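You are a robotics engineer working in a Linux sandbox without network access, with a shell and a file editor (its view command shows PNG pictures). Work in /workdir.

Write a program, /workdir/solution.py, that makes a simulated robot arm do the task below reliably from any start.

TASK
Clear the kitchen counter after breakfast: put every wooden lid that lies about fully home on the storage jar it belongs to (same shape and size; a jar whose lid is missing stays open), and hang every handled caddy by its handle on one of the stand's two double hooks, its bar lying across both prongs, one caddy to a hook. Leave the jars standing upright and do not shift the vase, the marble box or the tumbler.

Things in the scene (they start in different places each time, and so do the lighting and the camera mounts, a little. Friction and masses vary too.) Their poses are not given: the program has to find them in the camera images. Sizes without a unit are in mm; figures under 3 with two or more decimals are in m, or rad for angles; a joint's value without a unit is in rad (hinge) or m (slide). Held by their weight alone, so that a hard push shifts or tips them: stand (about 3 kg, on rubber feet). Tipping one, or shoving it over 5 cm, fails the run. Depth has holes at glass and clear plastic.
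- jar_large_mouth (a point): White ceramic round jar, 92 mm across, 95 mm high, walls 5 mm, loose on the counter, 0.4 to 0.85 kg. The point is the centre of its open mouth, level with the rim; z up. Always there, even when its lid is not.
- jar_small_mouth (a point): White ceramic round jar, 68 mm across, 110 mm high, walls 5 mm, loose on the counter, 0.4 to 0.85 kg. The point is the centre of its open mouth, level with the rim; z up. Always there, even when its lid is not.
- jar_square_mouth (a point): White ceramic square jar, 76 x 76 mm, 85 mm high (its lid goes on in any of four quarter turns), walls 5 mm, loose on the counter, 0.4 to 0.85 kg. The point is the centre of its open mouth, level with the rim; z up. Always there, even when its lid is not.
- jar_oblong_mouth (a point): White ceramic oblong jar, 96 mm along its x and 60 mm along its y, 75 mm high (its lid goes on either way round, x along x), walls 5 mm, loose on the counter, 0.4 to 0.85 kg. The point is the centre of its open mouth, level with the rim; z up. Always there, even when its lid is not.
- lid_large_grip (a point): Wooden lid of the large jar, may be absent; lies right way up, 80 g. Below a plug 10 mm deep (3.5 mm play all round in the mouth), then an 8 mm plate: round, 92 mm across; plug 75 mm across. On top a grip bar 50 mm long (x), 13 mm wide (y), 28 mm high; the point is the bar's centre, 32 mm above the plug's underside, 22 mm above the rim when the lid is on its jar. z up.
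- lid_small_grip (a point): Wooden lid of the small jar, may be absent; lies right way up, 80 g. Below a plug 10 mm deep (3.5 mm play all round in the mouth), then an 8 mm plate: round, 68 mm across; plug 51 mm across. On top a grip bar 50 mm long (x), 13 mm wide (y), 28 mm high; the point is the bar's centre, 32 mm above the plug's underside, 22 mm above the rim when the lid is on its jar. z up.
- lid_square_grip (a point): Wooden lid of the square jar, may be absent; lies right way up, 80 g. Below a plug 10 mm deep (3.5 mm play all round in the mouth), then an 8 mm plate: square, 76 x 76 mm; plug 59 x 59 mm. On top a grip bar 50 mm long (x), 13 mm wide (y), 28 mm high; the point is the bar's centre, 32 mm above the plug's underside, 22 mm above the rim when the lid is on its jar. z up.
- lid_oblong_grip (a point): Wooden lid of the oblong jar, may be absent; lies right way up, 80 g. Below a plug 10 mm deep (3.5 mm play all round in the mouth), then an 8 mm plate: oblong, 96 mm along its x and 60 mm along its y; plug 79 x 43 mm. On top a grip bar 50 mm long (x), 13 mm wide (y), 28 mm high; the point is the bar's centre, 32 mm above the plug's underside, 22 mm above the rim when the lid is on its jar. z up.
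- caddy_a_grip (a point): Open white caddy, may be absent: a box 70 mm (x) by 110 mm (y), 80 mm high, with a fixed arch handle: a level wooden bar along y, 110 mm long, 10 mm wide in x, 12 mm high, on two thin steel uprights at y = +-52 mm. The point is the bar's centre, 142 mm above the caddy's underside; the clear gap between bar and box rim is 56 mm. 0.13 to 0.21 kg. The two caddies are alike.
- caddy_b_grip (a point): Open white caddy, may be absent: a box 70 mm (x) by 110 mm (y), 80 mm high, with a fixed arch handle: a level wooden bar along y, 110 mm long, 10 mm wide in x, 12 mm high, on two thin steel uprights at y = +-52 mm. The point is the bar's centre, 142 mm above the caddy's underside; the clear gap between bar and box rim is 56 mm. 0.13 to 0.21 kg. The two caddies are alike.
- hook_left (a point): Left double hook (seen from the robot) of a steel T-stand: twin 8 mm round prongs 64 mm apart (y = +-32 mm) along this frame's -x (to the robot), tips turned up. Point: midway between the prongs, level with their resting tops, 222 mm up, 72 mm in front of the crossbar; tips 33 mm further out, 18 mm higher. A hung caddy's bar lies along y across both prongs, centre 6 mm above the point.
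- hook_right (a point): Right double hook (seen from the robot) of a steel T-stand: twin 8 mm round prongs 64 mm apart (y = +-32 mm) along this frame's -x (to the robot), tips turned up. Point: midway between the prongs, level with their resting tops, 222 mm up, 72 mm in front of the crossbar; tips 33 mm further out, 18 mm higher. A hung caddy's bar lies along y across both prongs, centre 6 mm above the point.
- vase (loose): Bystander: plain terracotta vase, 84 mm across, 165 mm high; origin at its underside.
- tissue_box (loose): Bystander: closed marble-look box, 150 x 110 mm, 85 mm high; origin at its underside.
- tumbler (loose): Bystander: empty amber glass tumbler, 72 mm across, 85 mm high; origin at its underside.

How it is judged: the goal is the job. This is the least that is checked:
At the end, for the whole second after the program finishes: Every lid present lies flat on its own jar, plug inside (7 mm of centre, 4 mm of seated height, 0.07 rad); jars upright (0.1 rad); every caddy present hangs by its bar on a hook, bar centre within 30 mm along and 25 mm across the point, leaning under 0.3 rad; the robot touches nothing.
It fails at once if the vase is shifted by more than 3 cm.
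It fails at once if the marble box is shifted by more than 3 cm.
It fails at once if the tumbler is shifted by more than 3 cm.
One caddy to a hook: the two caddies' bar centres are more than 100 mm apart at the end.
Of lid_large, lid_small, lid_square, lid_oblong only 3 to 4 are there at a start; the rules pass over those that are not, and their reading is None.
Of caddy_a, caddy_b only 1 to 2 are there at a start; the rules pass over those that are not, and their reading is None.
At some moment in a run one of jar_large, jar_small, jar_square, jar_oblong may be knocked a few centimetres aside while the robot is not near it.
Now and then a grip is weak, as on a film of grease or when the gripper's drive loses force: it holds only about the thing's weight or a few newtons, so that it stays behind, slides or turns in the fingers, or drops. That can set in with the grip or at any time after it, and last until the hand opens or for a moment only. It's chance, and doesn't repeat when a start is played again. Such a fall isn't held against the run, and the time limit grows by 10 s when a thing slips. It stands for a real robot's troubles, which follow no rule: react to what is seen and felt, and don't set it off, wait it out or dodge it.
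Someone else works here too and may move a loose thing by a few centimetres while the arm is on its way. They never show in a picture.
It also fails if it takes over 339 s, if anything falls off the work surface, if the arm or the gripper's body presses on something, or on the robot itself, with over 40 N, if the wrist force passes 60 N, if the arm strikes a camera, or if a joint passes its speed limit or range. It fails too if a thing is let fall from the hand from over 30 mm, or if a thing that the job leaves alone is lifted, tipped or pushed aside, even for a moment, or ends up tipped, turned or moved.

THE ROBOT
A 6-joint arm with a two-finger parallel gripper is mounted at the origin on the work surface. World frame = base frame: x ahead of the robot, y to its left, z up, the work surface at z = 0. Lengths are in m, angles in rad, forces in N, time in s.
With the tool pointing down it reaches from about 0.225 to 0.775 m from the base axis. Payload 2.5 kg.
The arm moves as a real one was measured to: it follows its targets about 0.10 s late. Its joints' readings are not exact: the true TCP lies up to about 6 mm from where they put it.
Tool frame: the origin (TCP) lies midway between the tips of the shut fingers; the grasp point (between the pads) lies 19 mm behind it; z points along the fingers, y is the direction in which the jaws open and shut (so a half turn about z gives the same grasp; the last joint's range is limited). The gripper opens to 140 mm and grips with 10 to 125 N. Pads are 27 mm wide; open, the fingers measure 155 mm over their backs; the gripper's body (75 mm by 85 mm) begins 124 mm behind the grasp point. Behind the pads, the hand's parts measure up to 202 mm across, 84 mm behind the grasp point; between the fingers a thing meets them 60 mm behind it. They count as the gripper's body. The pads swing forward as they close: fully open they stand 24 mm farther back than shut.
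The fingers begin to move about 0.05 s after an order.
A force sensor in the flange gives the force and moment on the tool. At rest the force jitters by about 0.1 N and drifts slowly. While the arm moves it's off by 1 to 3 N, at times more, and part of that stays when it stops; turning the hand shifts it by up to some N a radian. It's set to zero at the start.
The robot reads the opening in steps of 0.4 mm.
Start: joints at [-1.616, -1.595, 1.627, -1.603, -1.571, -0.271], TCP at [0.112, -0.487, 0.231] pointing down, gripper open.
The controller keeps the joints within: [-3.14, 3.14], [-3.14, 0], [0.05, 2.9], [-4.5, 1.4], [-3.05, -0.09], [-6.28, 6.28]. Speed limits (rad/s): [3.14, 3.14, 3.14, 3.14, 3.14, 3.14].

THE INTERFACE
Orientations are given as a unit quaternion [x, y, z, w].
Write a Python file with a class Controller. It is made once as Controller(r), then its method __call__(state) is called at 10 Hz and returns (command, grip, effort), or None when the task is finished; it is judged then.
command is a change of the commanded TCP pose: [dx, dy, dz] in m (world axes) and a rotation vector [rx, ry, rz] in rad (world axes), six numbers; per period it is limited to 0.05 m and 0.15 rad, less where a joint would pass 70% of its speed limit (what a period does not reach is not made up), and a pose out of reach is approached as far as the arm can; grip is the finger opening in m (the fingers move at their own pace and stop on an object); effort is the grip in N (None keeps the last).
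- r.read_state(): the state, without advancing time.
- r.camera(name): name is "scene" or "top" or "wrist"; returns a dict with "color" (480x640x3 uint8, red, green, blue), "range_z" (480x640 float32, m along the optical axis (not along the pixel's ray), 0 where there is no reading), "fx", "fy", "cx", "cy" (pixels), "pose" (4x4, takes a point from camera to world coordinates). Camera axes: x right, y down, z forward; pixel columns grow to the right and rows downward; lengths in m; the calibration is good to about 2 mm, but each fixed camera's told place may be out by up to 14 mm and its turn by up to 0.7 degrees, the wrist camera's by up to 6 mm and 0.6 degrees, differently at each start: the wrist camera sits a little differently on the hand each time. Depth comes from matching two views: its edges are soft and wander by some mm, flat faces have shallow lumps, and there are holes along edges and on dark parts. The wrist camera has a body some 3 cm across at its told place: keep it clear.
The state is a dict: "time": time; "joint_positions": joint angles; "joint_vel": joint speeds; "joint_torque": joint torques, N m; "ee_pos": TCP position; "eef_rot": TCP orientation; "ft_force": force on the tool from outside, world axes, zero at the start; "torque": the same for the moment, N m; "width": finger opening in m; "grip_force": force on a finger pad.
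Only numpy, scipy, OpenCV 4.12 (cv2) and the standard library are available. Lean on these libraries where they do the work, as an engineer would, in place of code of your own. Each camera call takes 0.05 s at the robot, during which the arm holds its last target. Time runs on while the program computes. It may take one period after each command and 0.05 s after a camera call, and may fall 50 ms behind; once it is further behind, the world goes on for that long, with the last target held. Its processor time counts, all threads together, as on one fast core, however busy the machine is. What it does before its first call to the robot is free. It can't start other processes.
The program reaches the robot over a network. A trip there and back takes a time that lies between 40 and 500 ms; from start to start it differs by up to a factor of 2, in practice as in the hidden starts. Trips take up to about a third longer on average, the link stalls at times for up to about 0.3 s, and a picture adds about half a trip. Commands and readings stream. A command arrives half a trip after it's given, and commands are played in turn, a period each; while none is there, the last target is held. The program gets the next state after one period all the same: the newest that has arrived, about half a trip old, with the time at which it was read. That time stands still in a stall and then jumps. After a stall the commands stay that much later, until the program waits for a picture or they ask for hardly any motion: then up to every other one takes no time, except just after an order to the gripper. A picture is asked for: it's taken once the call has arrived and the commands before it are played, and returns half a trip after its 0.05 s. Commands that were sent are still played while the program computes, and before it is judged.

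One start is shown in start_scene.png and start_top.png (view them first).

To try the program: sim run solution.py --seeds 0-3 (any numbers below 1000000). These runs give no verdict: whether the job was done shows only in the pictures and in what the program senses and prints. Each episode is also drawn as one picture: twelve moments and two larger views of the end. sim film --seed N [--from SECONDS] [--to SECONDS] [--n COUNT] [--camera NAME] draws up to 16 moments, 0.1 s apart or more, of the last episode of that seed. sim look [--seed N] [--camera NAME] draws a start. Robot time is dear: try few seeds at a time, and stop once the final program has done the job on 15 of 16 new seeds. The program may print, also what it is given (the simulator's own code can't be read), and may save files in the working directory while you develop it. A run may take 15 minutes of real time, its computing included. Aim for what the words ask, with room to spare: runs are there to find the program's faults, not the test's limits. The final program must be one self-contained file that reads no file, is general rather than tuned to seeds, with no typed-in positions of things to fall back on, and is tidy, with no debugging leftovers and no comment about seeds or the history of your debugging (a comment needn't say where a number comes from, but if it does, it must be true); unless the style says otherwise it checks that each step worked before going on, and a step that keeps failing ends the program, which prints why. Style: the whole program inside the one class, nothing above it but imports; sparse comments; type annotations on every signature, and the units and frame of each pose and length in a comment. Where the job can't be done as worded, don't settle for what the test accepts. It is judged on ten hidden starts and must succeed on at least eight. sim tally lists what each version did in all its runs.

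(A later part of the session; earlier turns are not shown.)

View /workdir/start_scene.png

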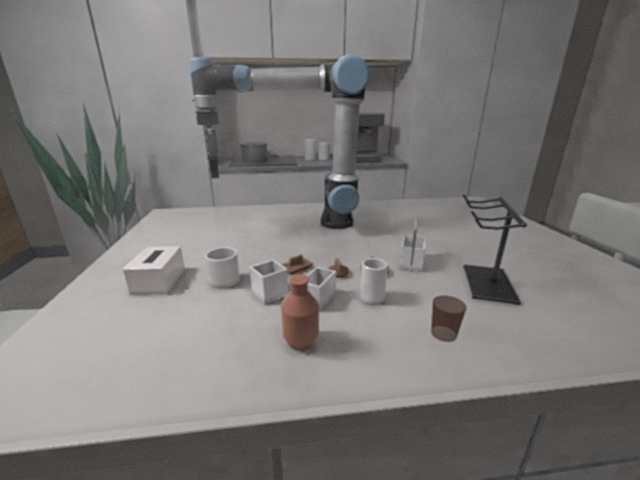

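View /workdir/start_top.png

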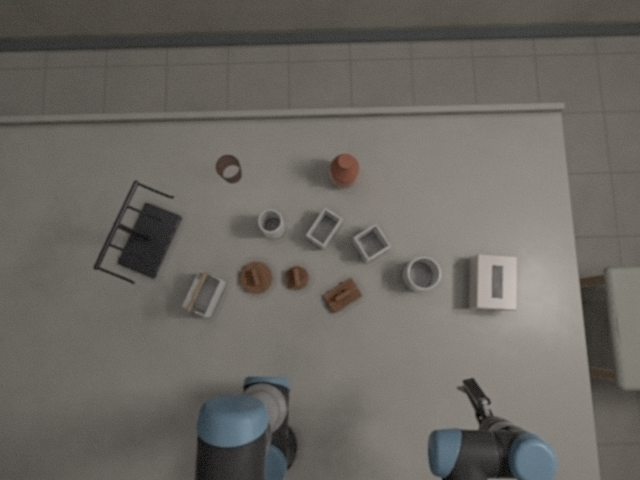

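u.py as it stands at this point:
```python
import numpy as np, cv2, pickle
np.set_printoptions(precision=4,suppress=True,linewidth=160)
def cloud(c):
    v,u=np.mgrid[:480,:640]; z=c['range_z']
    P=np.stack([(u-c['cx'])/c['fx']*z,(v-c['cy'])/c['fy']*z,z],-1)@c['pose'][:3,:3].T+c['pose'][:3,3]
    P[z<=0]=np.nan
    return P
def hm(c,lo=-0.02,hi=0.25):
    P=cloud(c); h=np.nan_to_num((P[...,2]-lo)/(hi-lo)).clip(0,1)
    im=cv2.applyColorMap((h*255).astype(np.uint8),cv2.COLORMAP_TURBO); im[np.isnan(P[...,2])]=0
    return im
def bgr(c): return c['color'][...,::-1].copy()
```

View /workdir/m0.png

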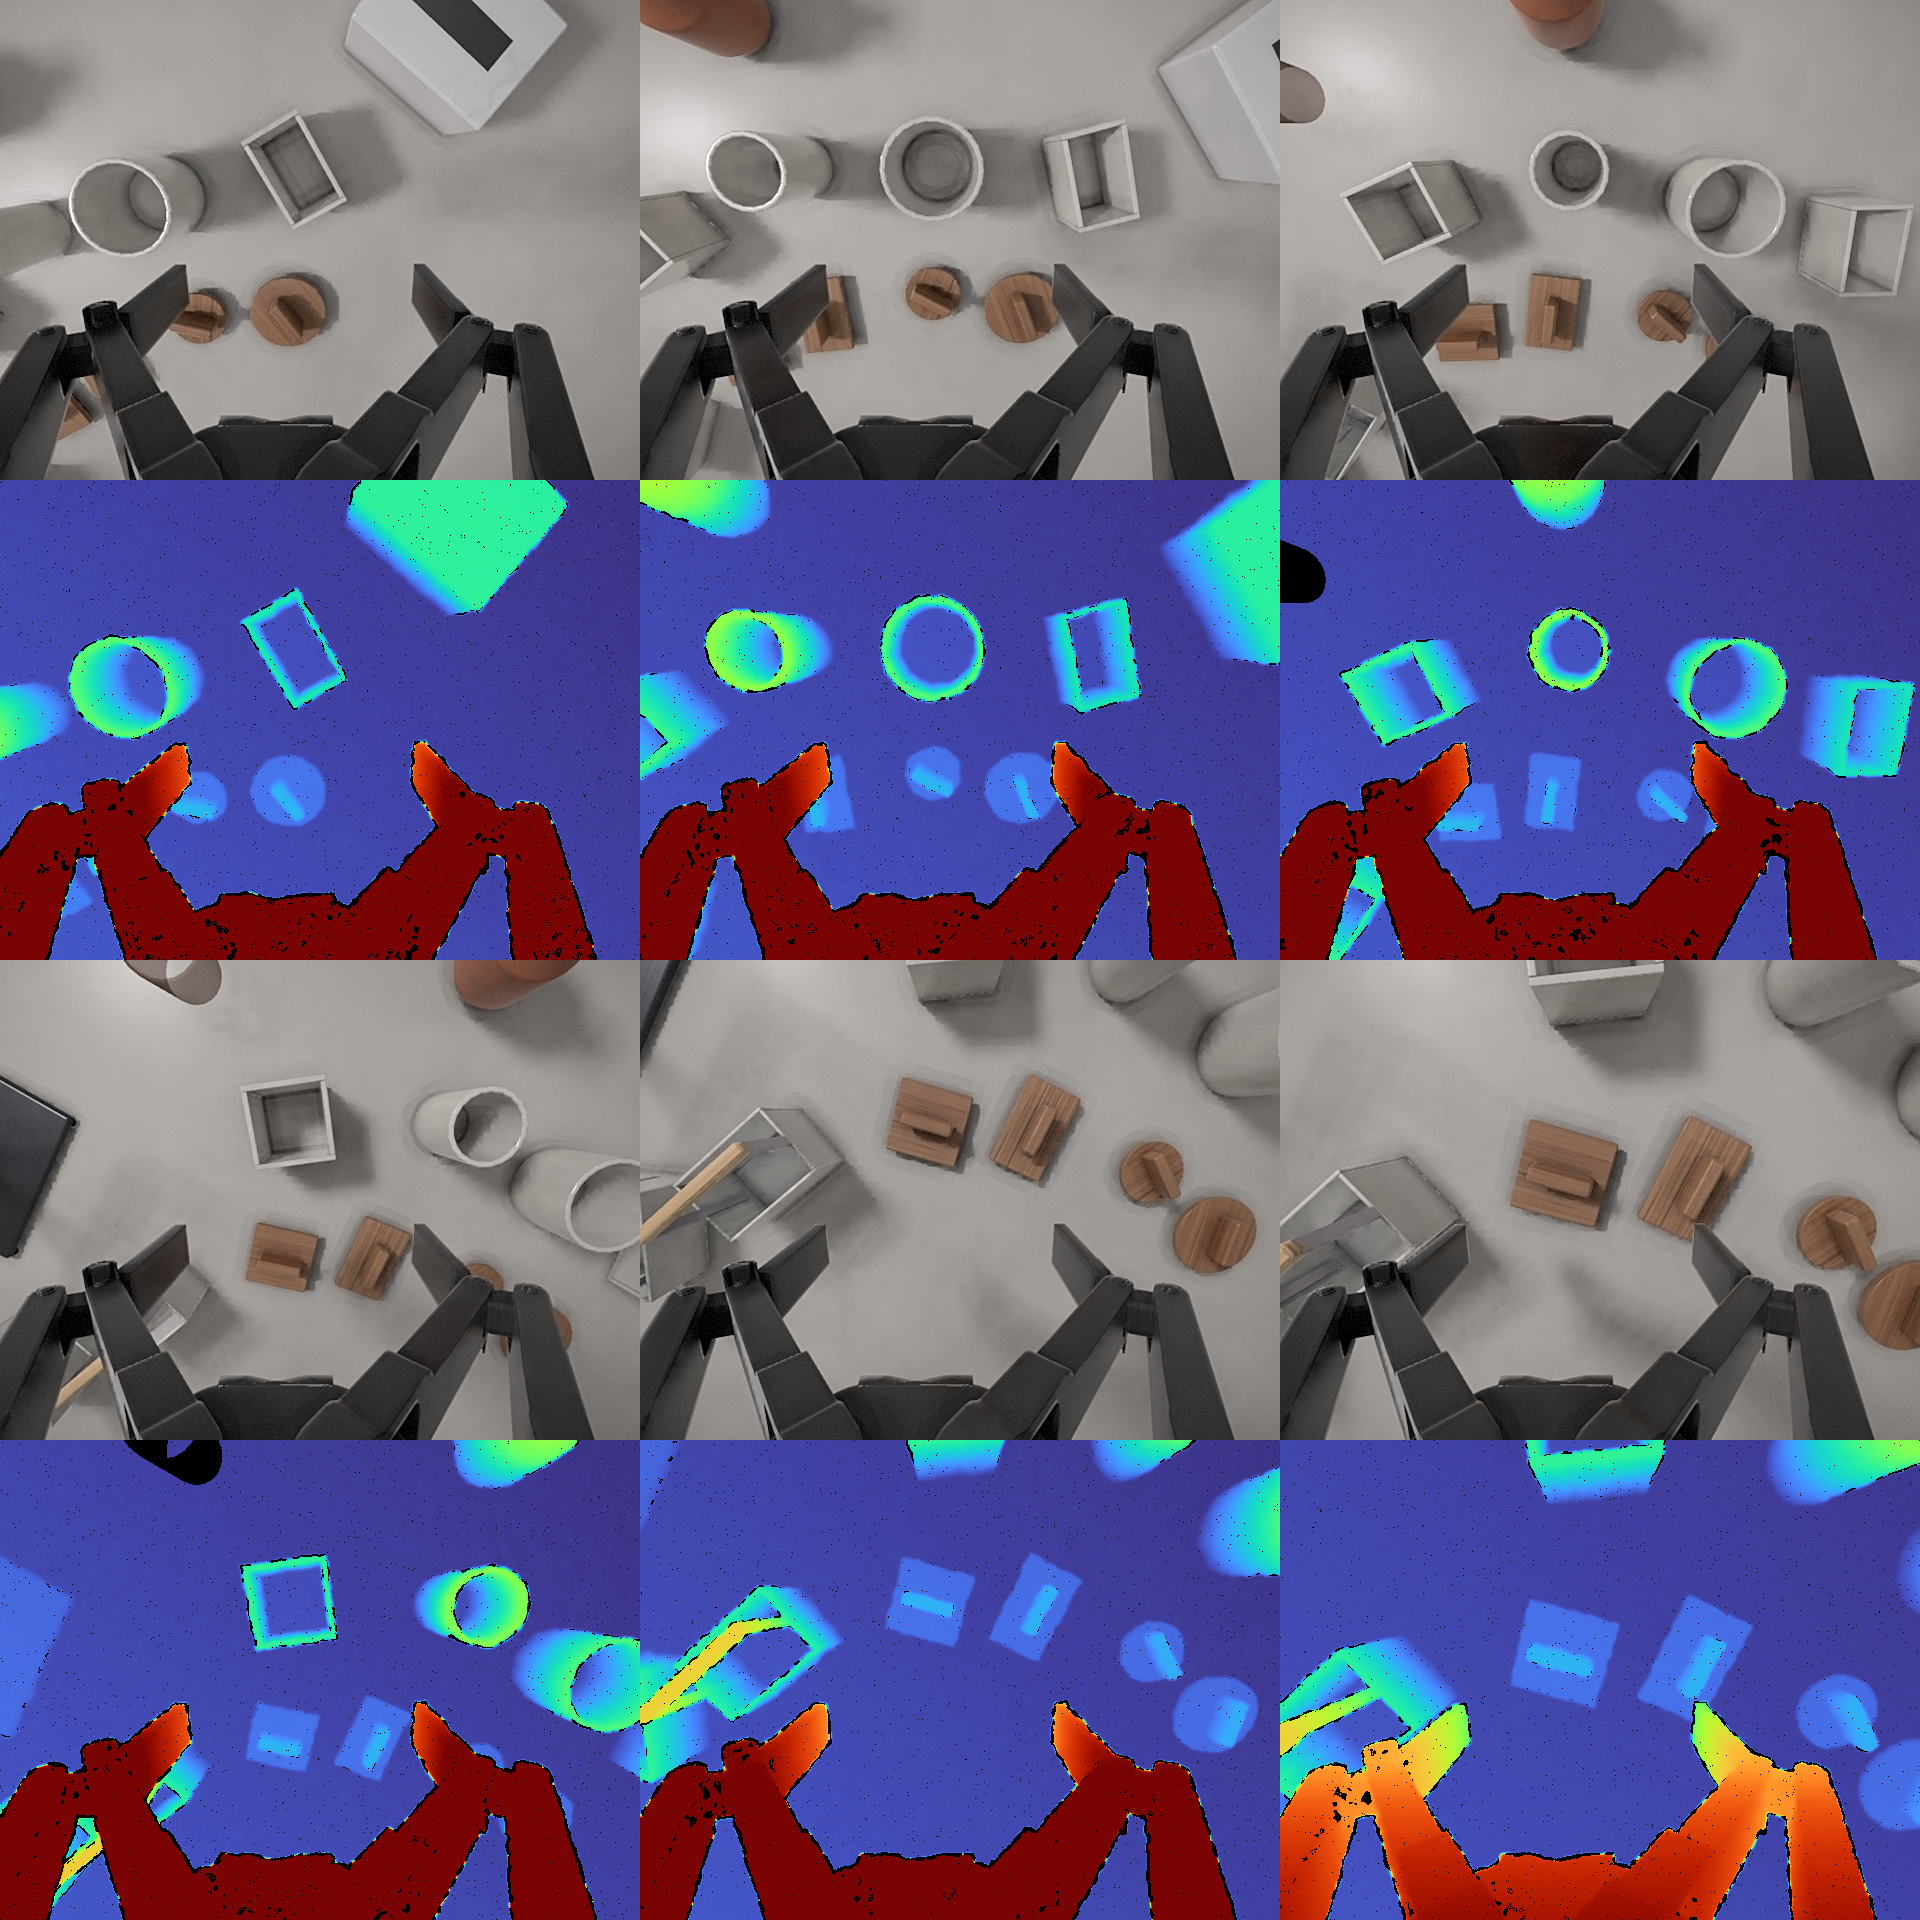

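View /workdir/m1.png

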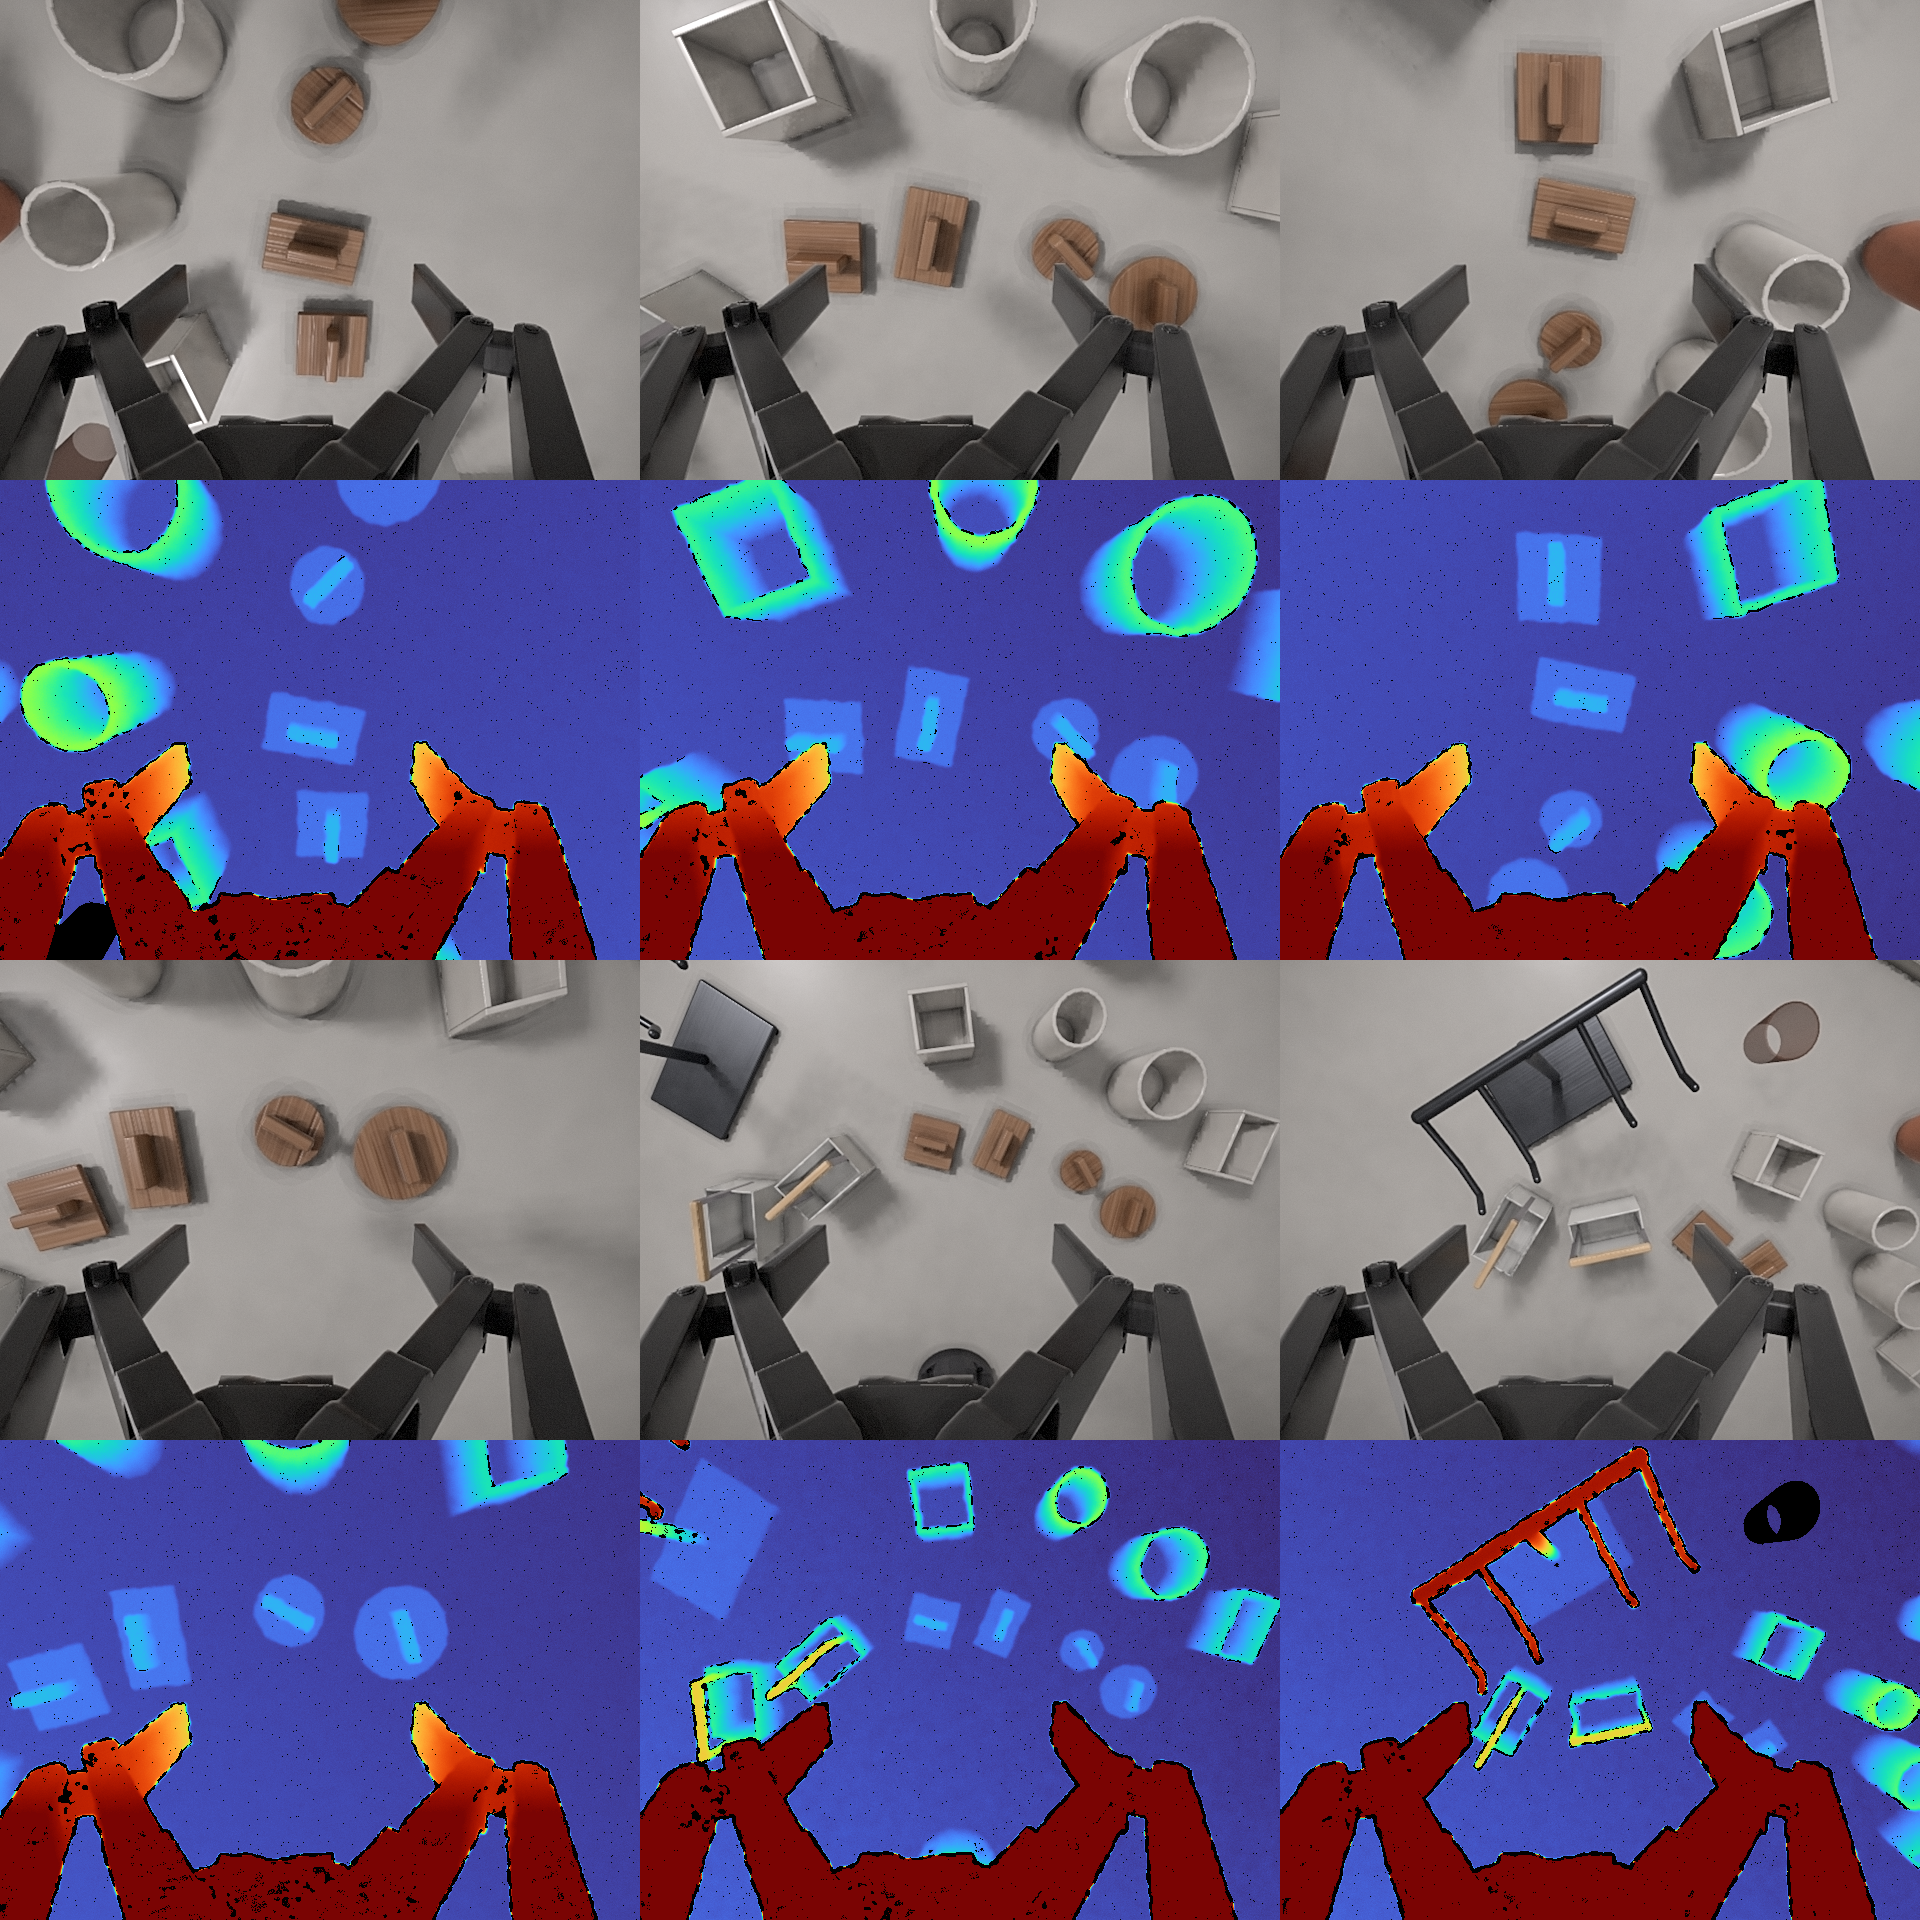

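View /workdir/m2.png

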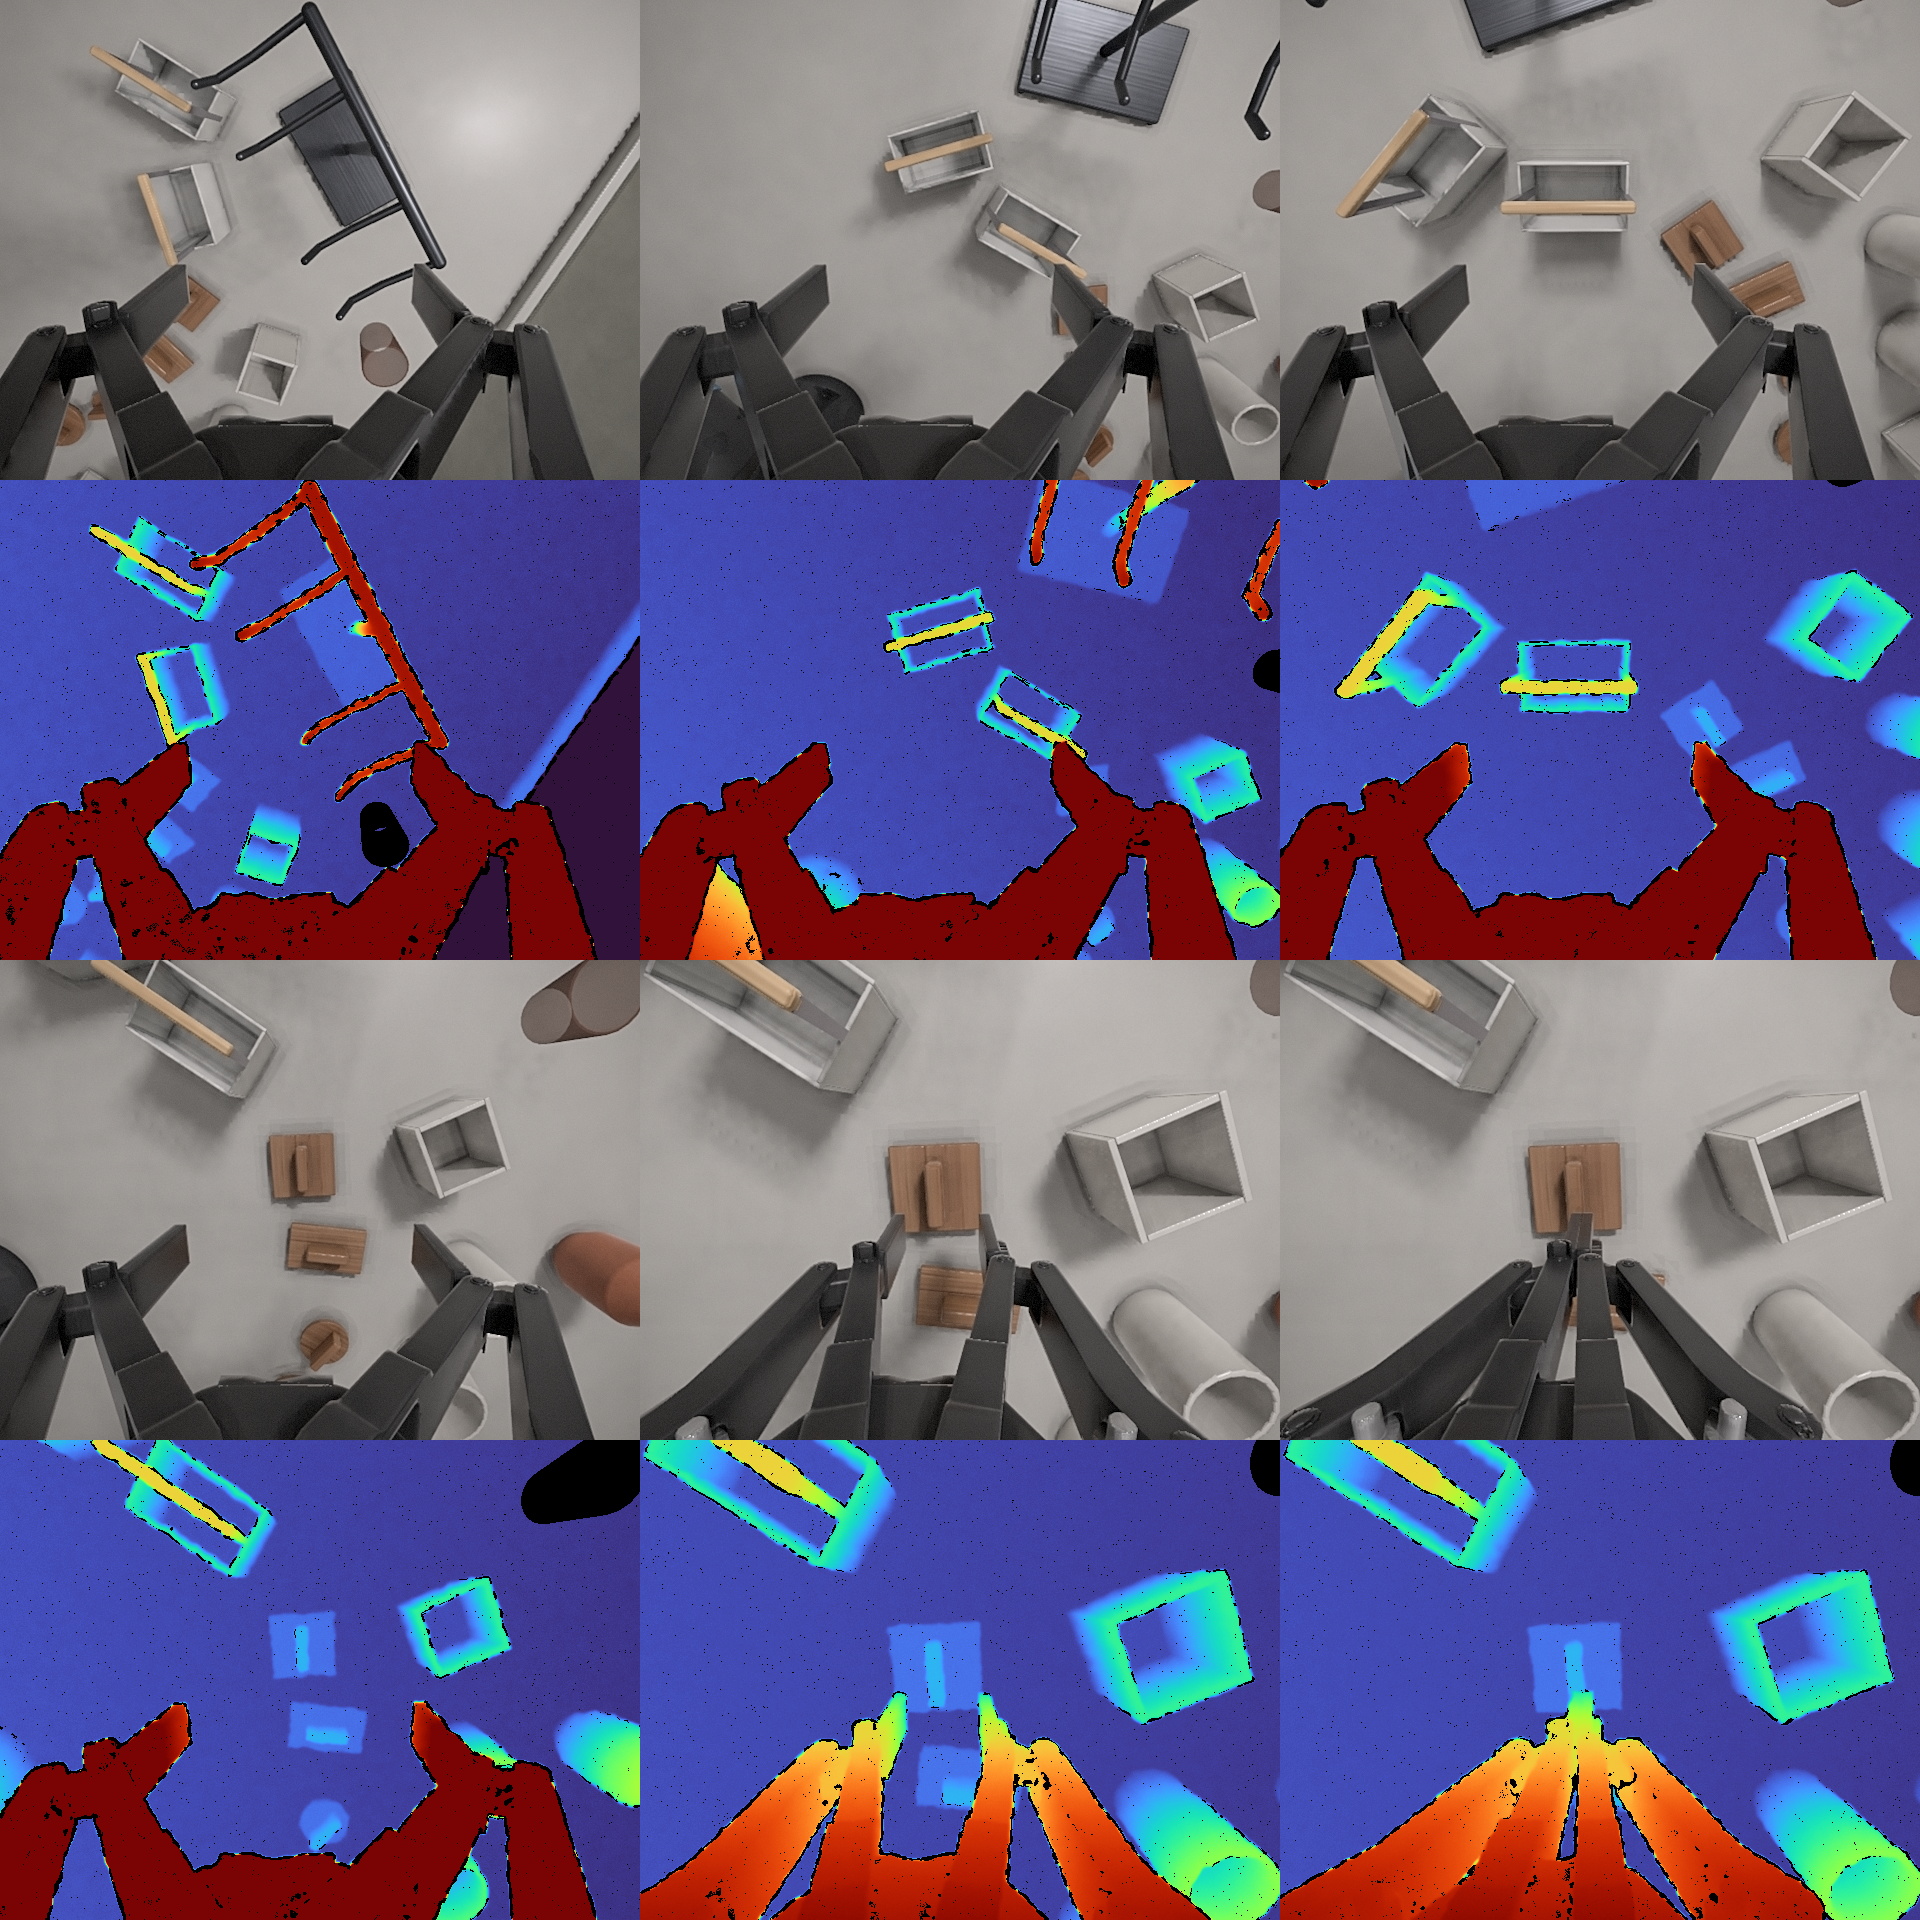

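```bash
cd /workdir; cat > a1.py <<'E'
from u import *
from scipy.spatial.transform import Rotation as R
d,log=pickle.load(open('data/p1.pkl','rb'))
def plane(c):
    P=cloud(c)[::4,::4].reshape(-1,3);P=P[np.abs(P[:,2])<0.02]-[*c['pose'][:2,3],0]
    y=c['cmd'][1];P=P@R.from_euler('z',y).as_matrix()
    A=np.c_[P[:,:2],np.ones(len(P))];k=np.ones(len(P),bool)
    for t in (.008,.004,.003,.003):
        w=np.linalg.lstsq(A[k],P[k,2],rcond=None)[0];r=P[:,2]-A@w;k=abs(r)<t
    B=np.c_[A,P[:,:2]**2];w2=np.linalg.lstsq(B[k],P[k,2],rcond=None)[0]
    return w,r[k].std(),w2[3:]
for n,c in d.items():
    if n!='shutscene': print(n,c['cmd'][0],round(c['cmd'][1],2),*plane(c))
def scat(P,ij,rng,s=4000):
    im=np.zeros((int((rng[3]-rng[2])*s),int((rng[1]-rng[0])*s),3),np.uint8)
    for g in np.arange(-1,1,.01):
        col=(90,0,0) if abs(g*20-round(g*20))>1e-6 else (0,120,0)
        x=int((g-rng[0])*s);y=int((rng[3]-g)*s);cv2.line(im,(x,0),(x,9999),col);cv2.line(im,(0,y),(9999,y),col)
    x=((P[:,ij[0]]-rng[0])*s).astype(int);y=((rng[3]-P[:,ij[1]])*s).astype(int);k=(x>=0)&(y>=0)&(x<im.shape[1])&(y<im.shape[0]);im[y[k],x[k]]=255
    return im
c=d['stand'];P=cloud(c);P=P[(P[...,2]>.19)&(P[...,2]<.28)]
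m=np.array([.596,.353,0]);a=np.arctan2(.197,.132)-np.pi/2+np.pi/2
Q=(P-m)@R.from_euler('z',a).as_matrix()
ims=[scat(Q,(1,0),(-.15,.15,-.15,.05),3000),scat(Q,(0,2),(-.2,.1,.15,.35),3000)]
for n in ('half','start'):
  c=d[n];P=cloud(c).reshape(-1,3);P=P[np.isfinite(P[:,0])];Q=(P-c['cmd'][0])@R.from_euler('z',c['cmd'][1]).as_matrix()
  ims+=[scat(Q,(1,2),(-.15,.15,-.02,.18),3000),scat(Q,(0,2),(-.15,.15,-.02,.18),3000)]
ims=[i[:599,:899] for i in ims]
cv2.imwrite('m.png',np.vstack([np.hstack(ims[i:i+2]) for i in (0,2,4)]))
for n,pts in dict(lob2=[(300,200),(270,260),(297,235),(318,240),(170,235),(330,130)],lob3=[(620,260),(600,250)],cb=[(290,207),(100,165)],jl=[(60,20),(110,30)],lsq3=[(600,50),(545,55)]).items():
  h=cv2.cvtColor(d[n]['color'],cv2.COLOR_RGB2HSV)
  for u,v in pts: print(n,d[n]['color'][v,u],h[v,u])
cv2.imwrite('m2.png',np.vstack([cv2.resize(bgr(d['start'])[245:325,150:450],None,fx=5,fy=5,interpolation=0),cv2.resize(bgr(d['shut'])[165:325,150:450],None,fx=5,fy=5,interpolation=0)]))
E
python3 a1.py
```

View /workdir/m.png

View /workdir/m2.png

```text
start [ 0.112  -0.4873  0.2312] -1.34 [-0.0113  0.0106 -0.0028] 0.000915356002630228 [-0.0004  0.    ]
job [ 0.4018 -0.3912  0.17  ] -0.77 [-0.0113  0.0103 -0.0027] 0.0008421303106567638 [-0.0005 -0.0001]
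jl [ 0.4791 -0.2724  0.17  ] -0.52 [-0.0113  0.0103 -0.0027] 0.0008518239446083059 [-0.0004 -0.    ]
jsm [ 0.5527 -0.1569  0.17  ] -0.28 [-0.0114  0.0102 -0.0027] 0.0008457548748023303 [-0.0002 -0.0001]
jsq [ 0.555  -0.0071  0.17  ] -0.01 [-0.0113  0.0103 -0.0027] 0.0008543735554497849 [ 0. -0.]
lsq [0.395  0.0102 0.15  ] 0.03 [-0.0111  0.0112 -0.0023] 0.0008448195156423196 [-0.0016  0.0006]
lsq2 [0.435  0.0112 0.07  ] 0.03 [-0.0113  0.0109 -0.002 ] 0.0007686328077652337 [-0.0024  0.0003]
lob [ 0.459 -0.098  0.12 ] -1.78 [-0.01   -0.0026 -0.0021] 0.0007968567329858715 [-0.0002 -0.0003]
lob2 [ 0.459 -0.098  0.12 ] -0.21 [-0.0112  0.0106 -0.0023] 0.0007983156639282418 [-0.0001 -0.0002]
lob3 [ 0.459 -0.098  0.12 ] 1.36 [ 0.002   0.0121 -0.0013] 0.000795048703021228 [-0.0003 -0.0002]
lsm [ 0.3527 -0.1942  0.12  ] -0.5 [-0.0109  0.0111 -0.0022] 0.0008001249894491703 [ 0.0005 -0.0001]
wide [0.43 0.   0.33] 0.0 [-0.0112  0.0109 -0.0028] 0.0010651210532060214 [-0.0003  0.    ]
stand [0.4978 0.2578 0.33  ] 0.48 [-0.0113  0.0101 -0.003 ] 0.001053071430813946 [-0.0005  0.0001]
stand2 [0.5738 0.2633 0.3   ] 2.05 [ 0.0017  0.0119 -0.002 ] 0.0010305128068239737 [ 0.0005 -0.0004]
ca [0.331  0.2462 0.26  ] 1.22 [-0.0066  0.0139 -0.0023] 0.0009891429965181997 [-0.0007 -0.0004]
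cb [0.397  0.1558 0.19  ] 0.69 [-0.0088  0.0129 -0.0023] 0.0009147246156981084 [-0.0008 -0.0001]
lsq3 [0.465 0.012 0.19 ] 1.28 [-0.0005  0.0136 -0.0017] 0.0008905451068115282 [ 0.0002 -0.0004]
half [0.465 0.012 0.07 ] 1.28 [-0.0002  0.0137 -0.0012] 0.0008102451034614608 [ 0.0031 -0.0009]
shut [0.465 0.012 0.07 ] 1.28 [-0.0002  0.0137 -0.0012] 0.0008040279152196128 [ 0.0049 -0.001 ]
lob2 [151 118  97] [ 12  91 151]
lob2 [141 108  87] [ 12  98 141]
lob2 [83 63 49] [ 12 104  83]
lob2 [93 72 58] [12 96 93]
lob2 [149 115  93] [ 12  96 149]
lob2 [174 169 166] [ 11  12 174]
lob3 [105  68  55] [  8 121 105]
lob3 [112  76  62] [  8 114 112]
cb [193 162 130] [ 15  83 193]
cb [192 163 132] [ 16  80 192]
jl [90 55 42] [  8 136  90]
jl [99 65 52] [  8 121  99]
lsq3 [114 102  96] [ 10  40 114]
lsq3 [114 100  95] [  8  42 114]
```

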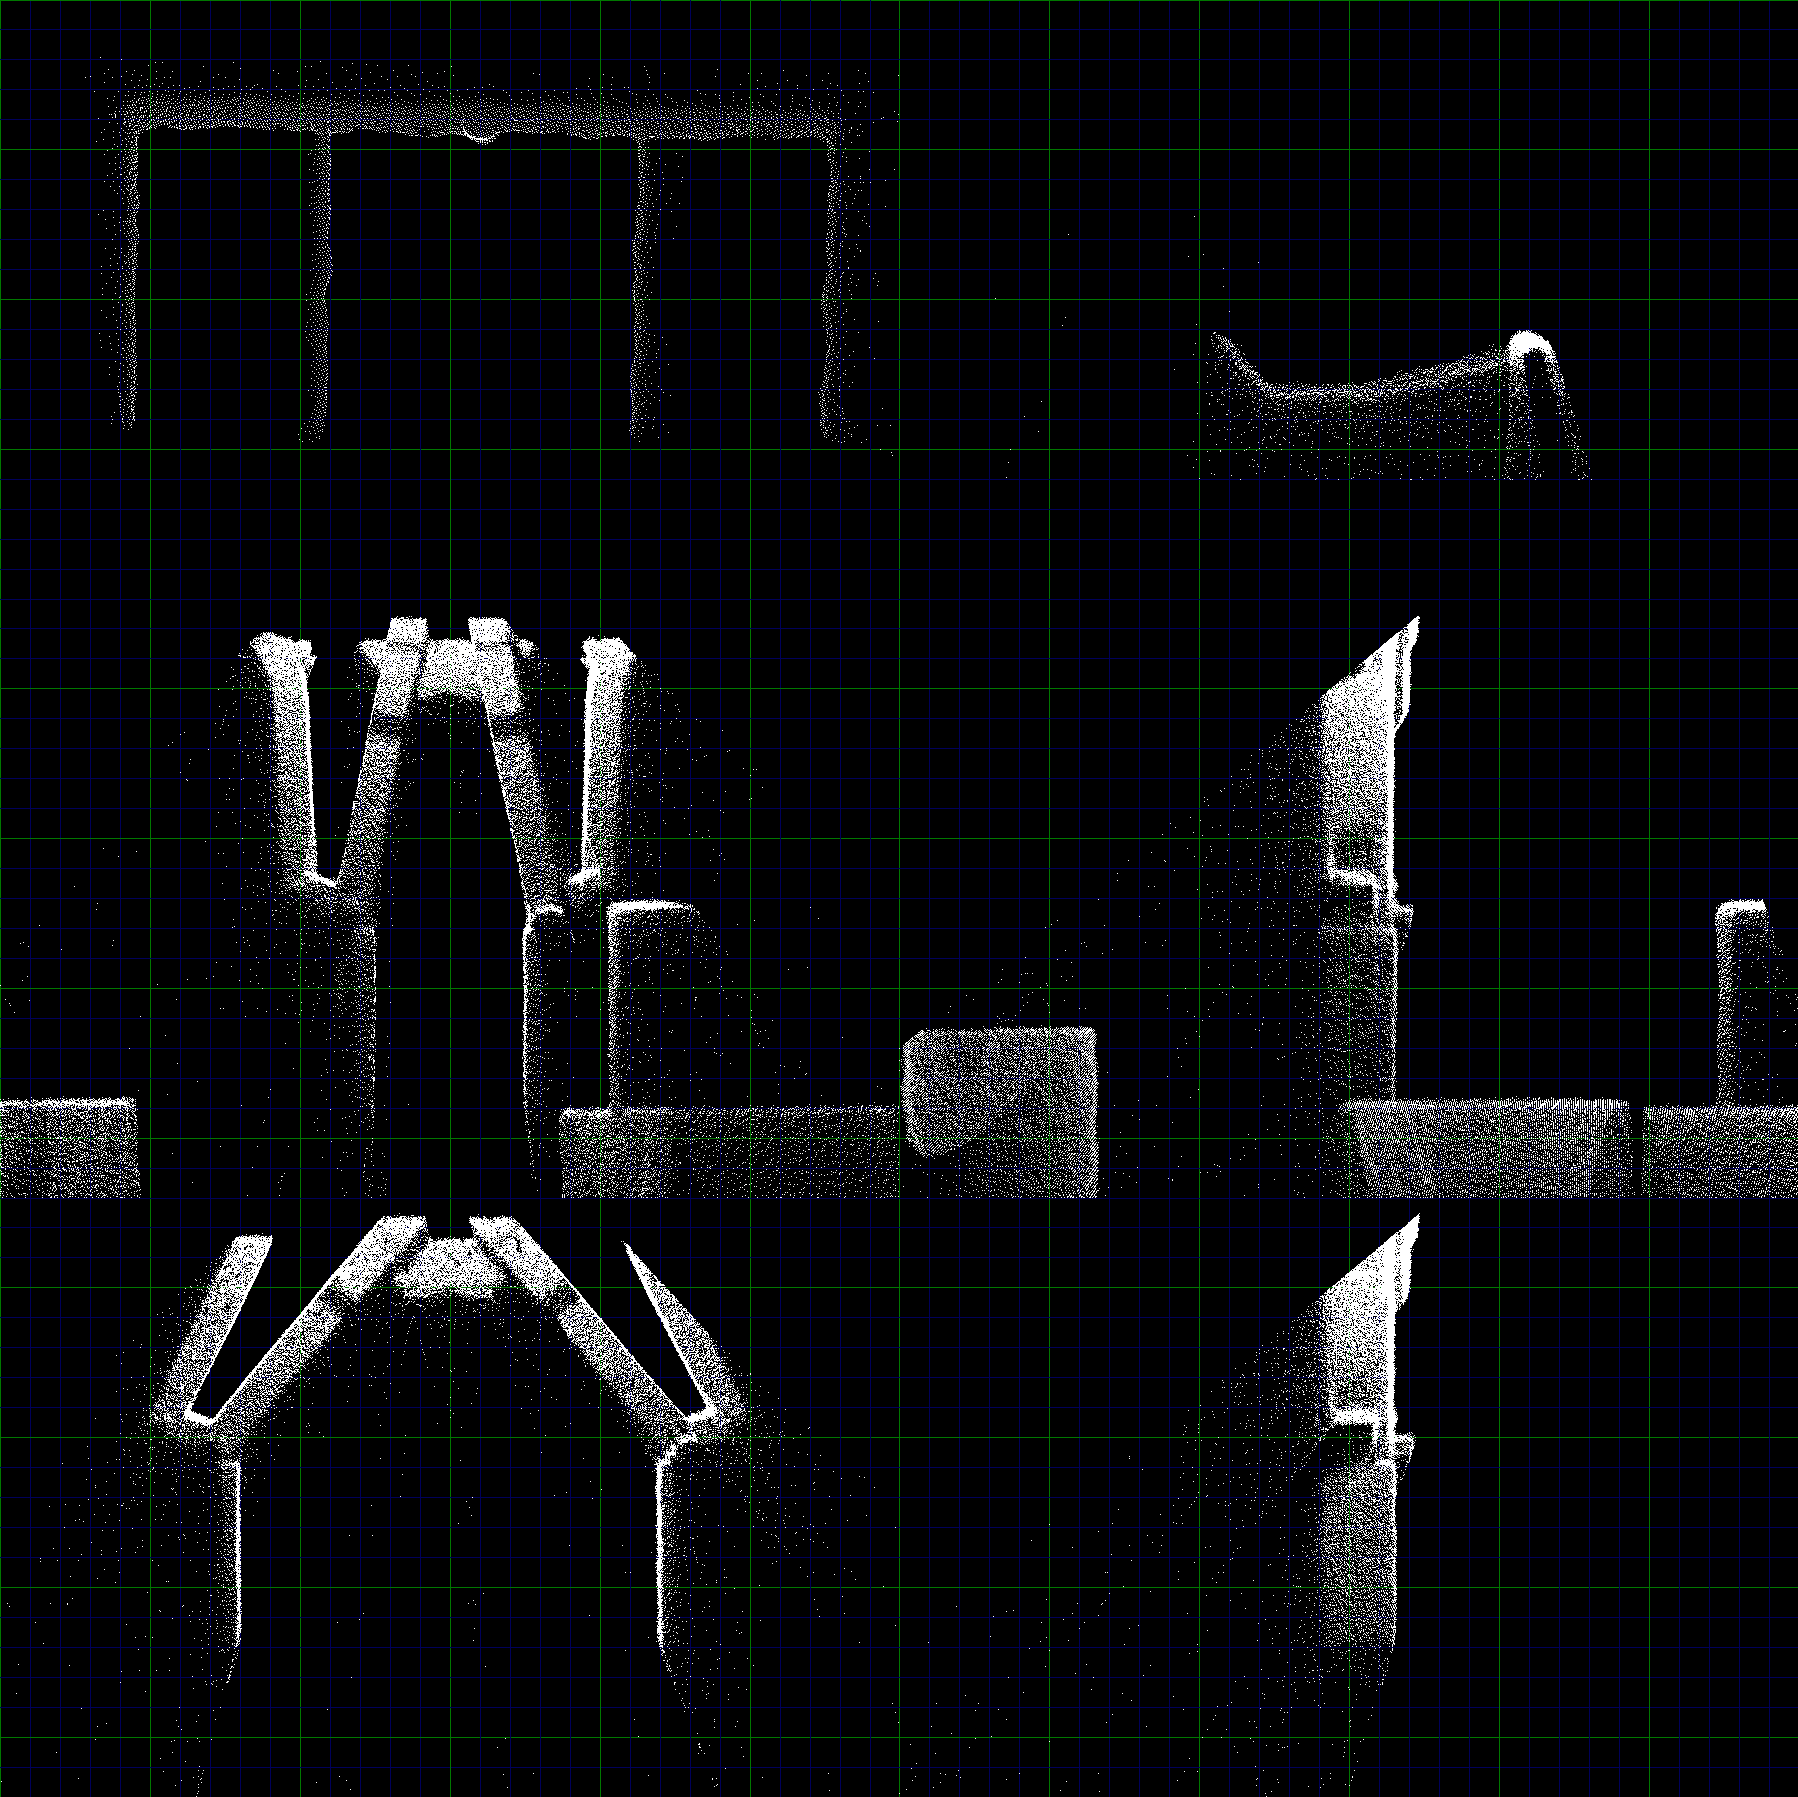

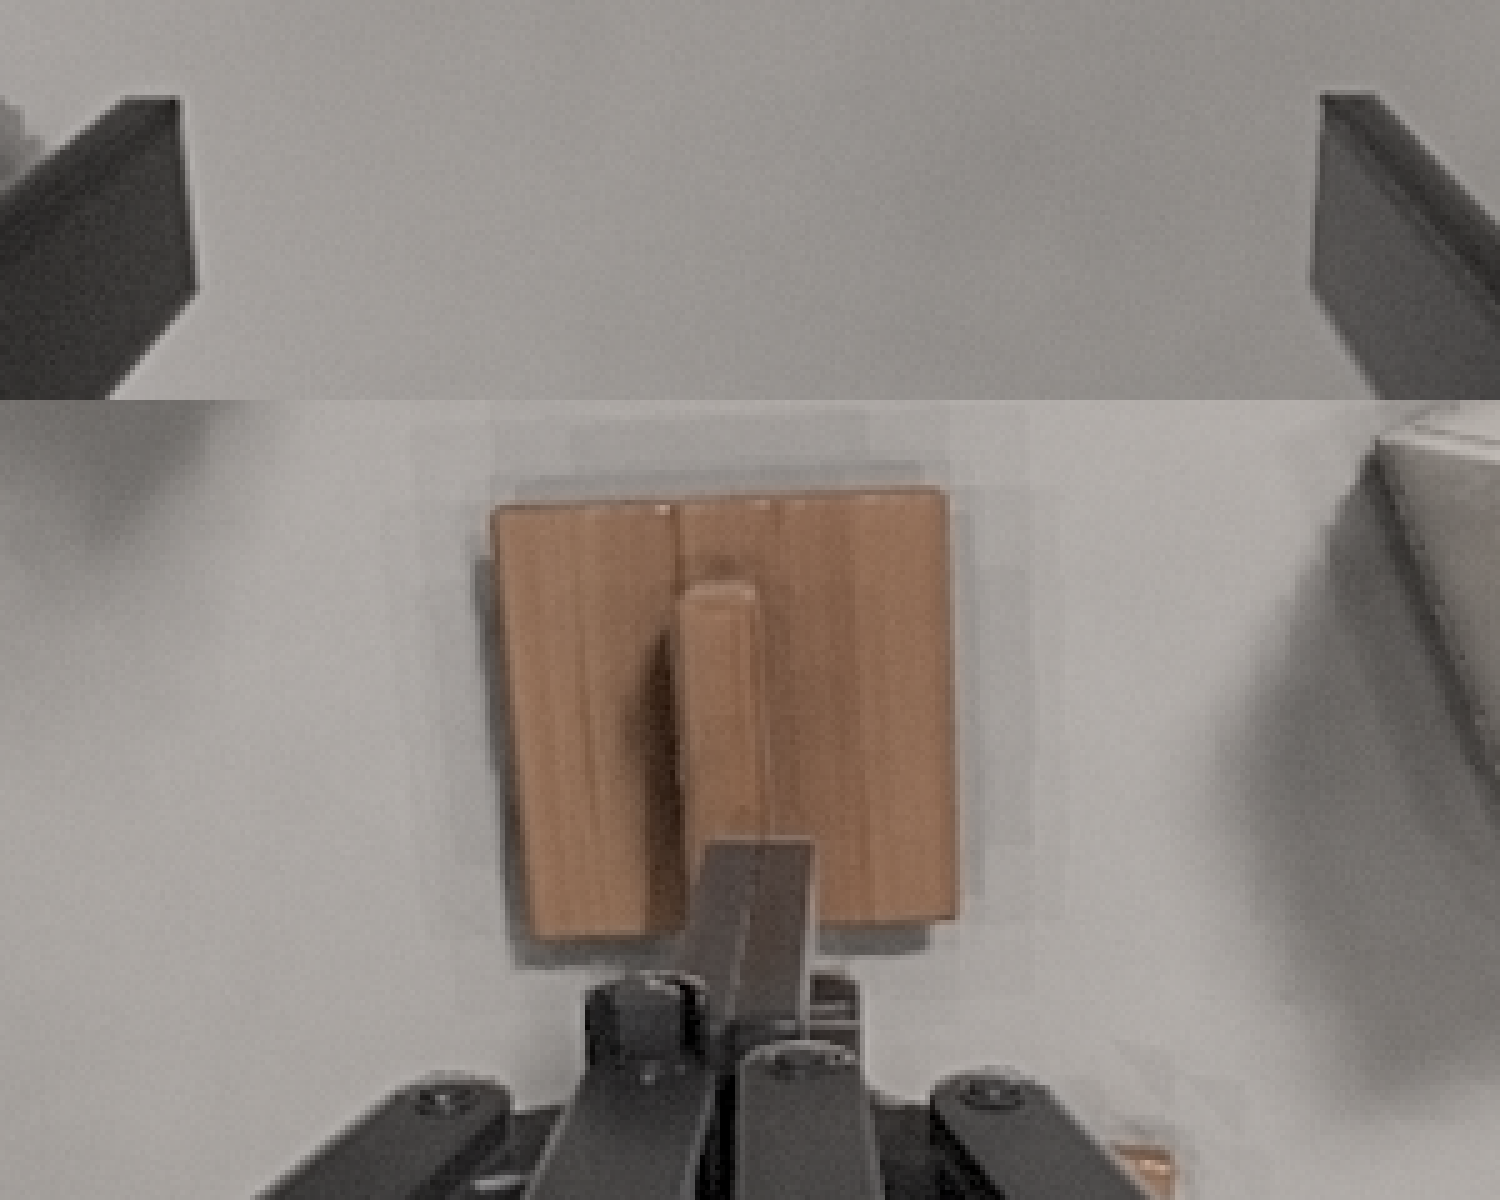

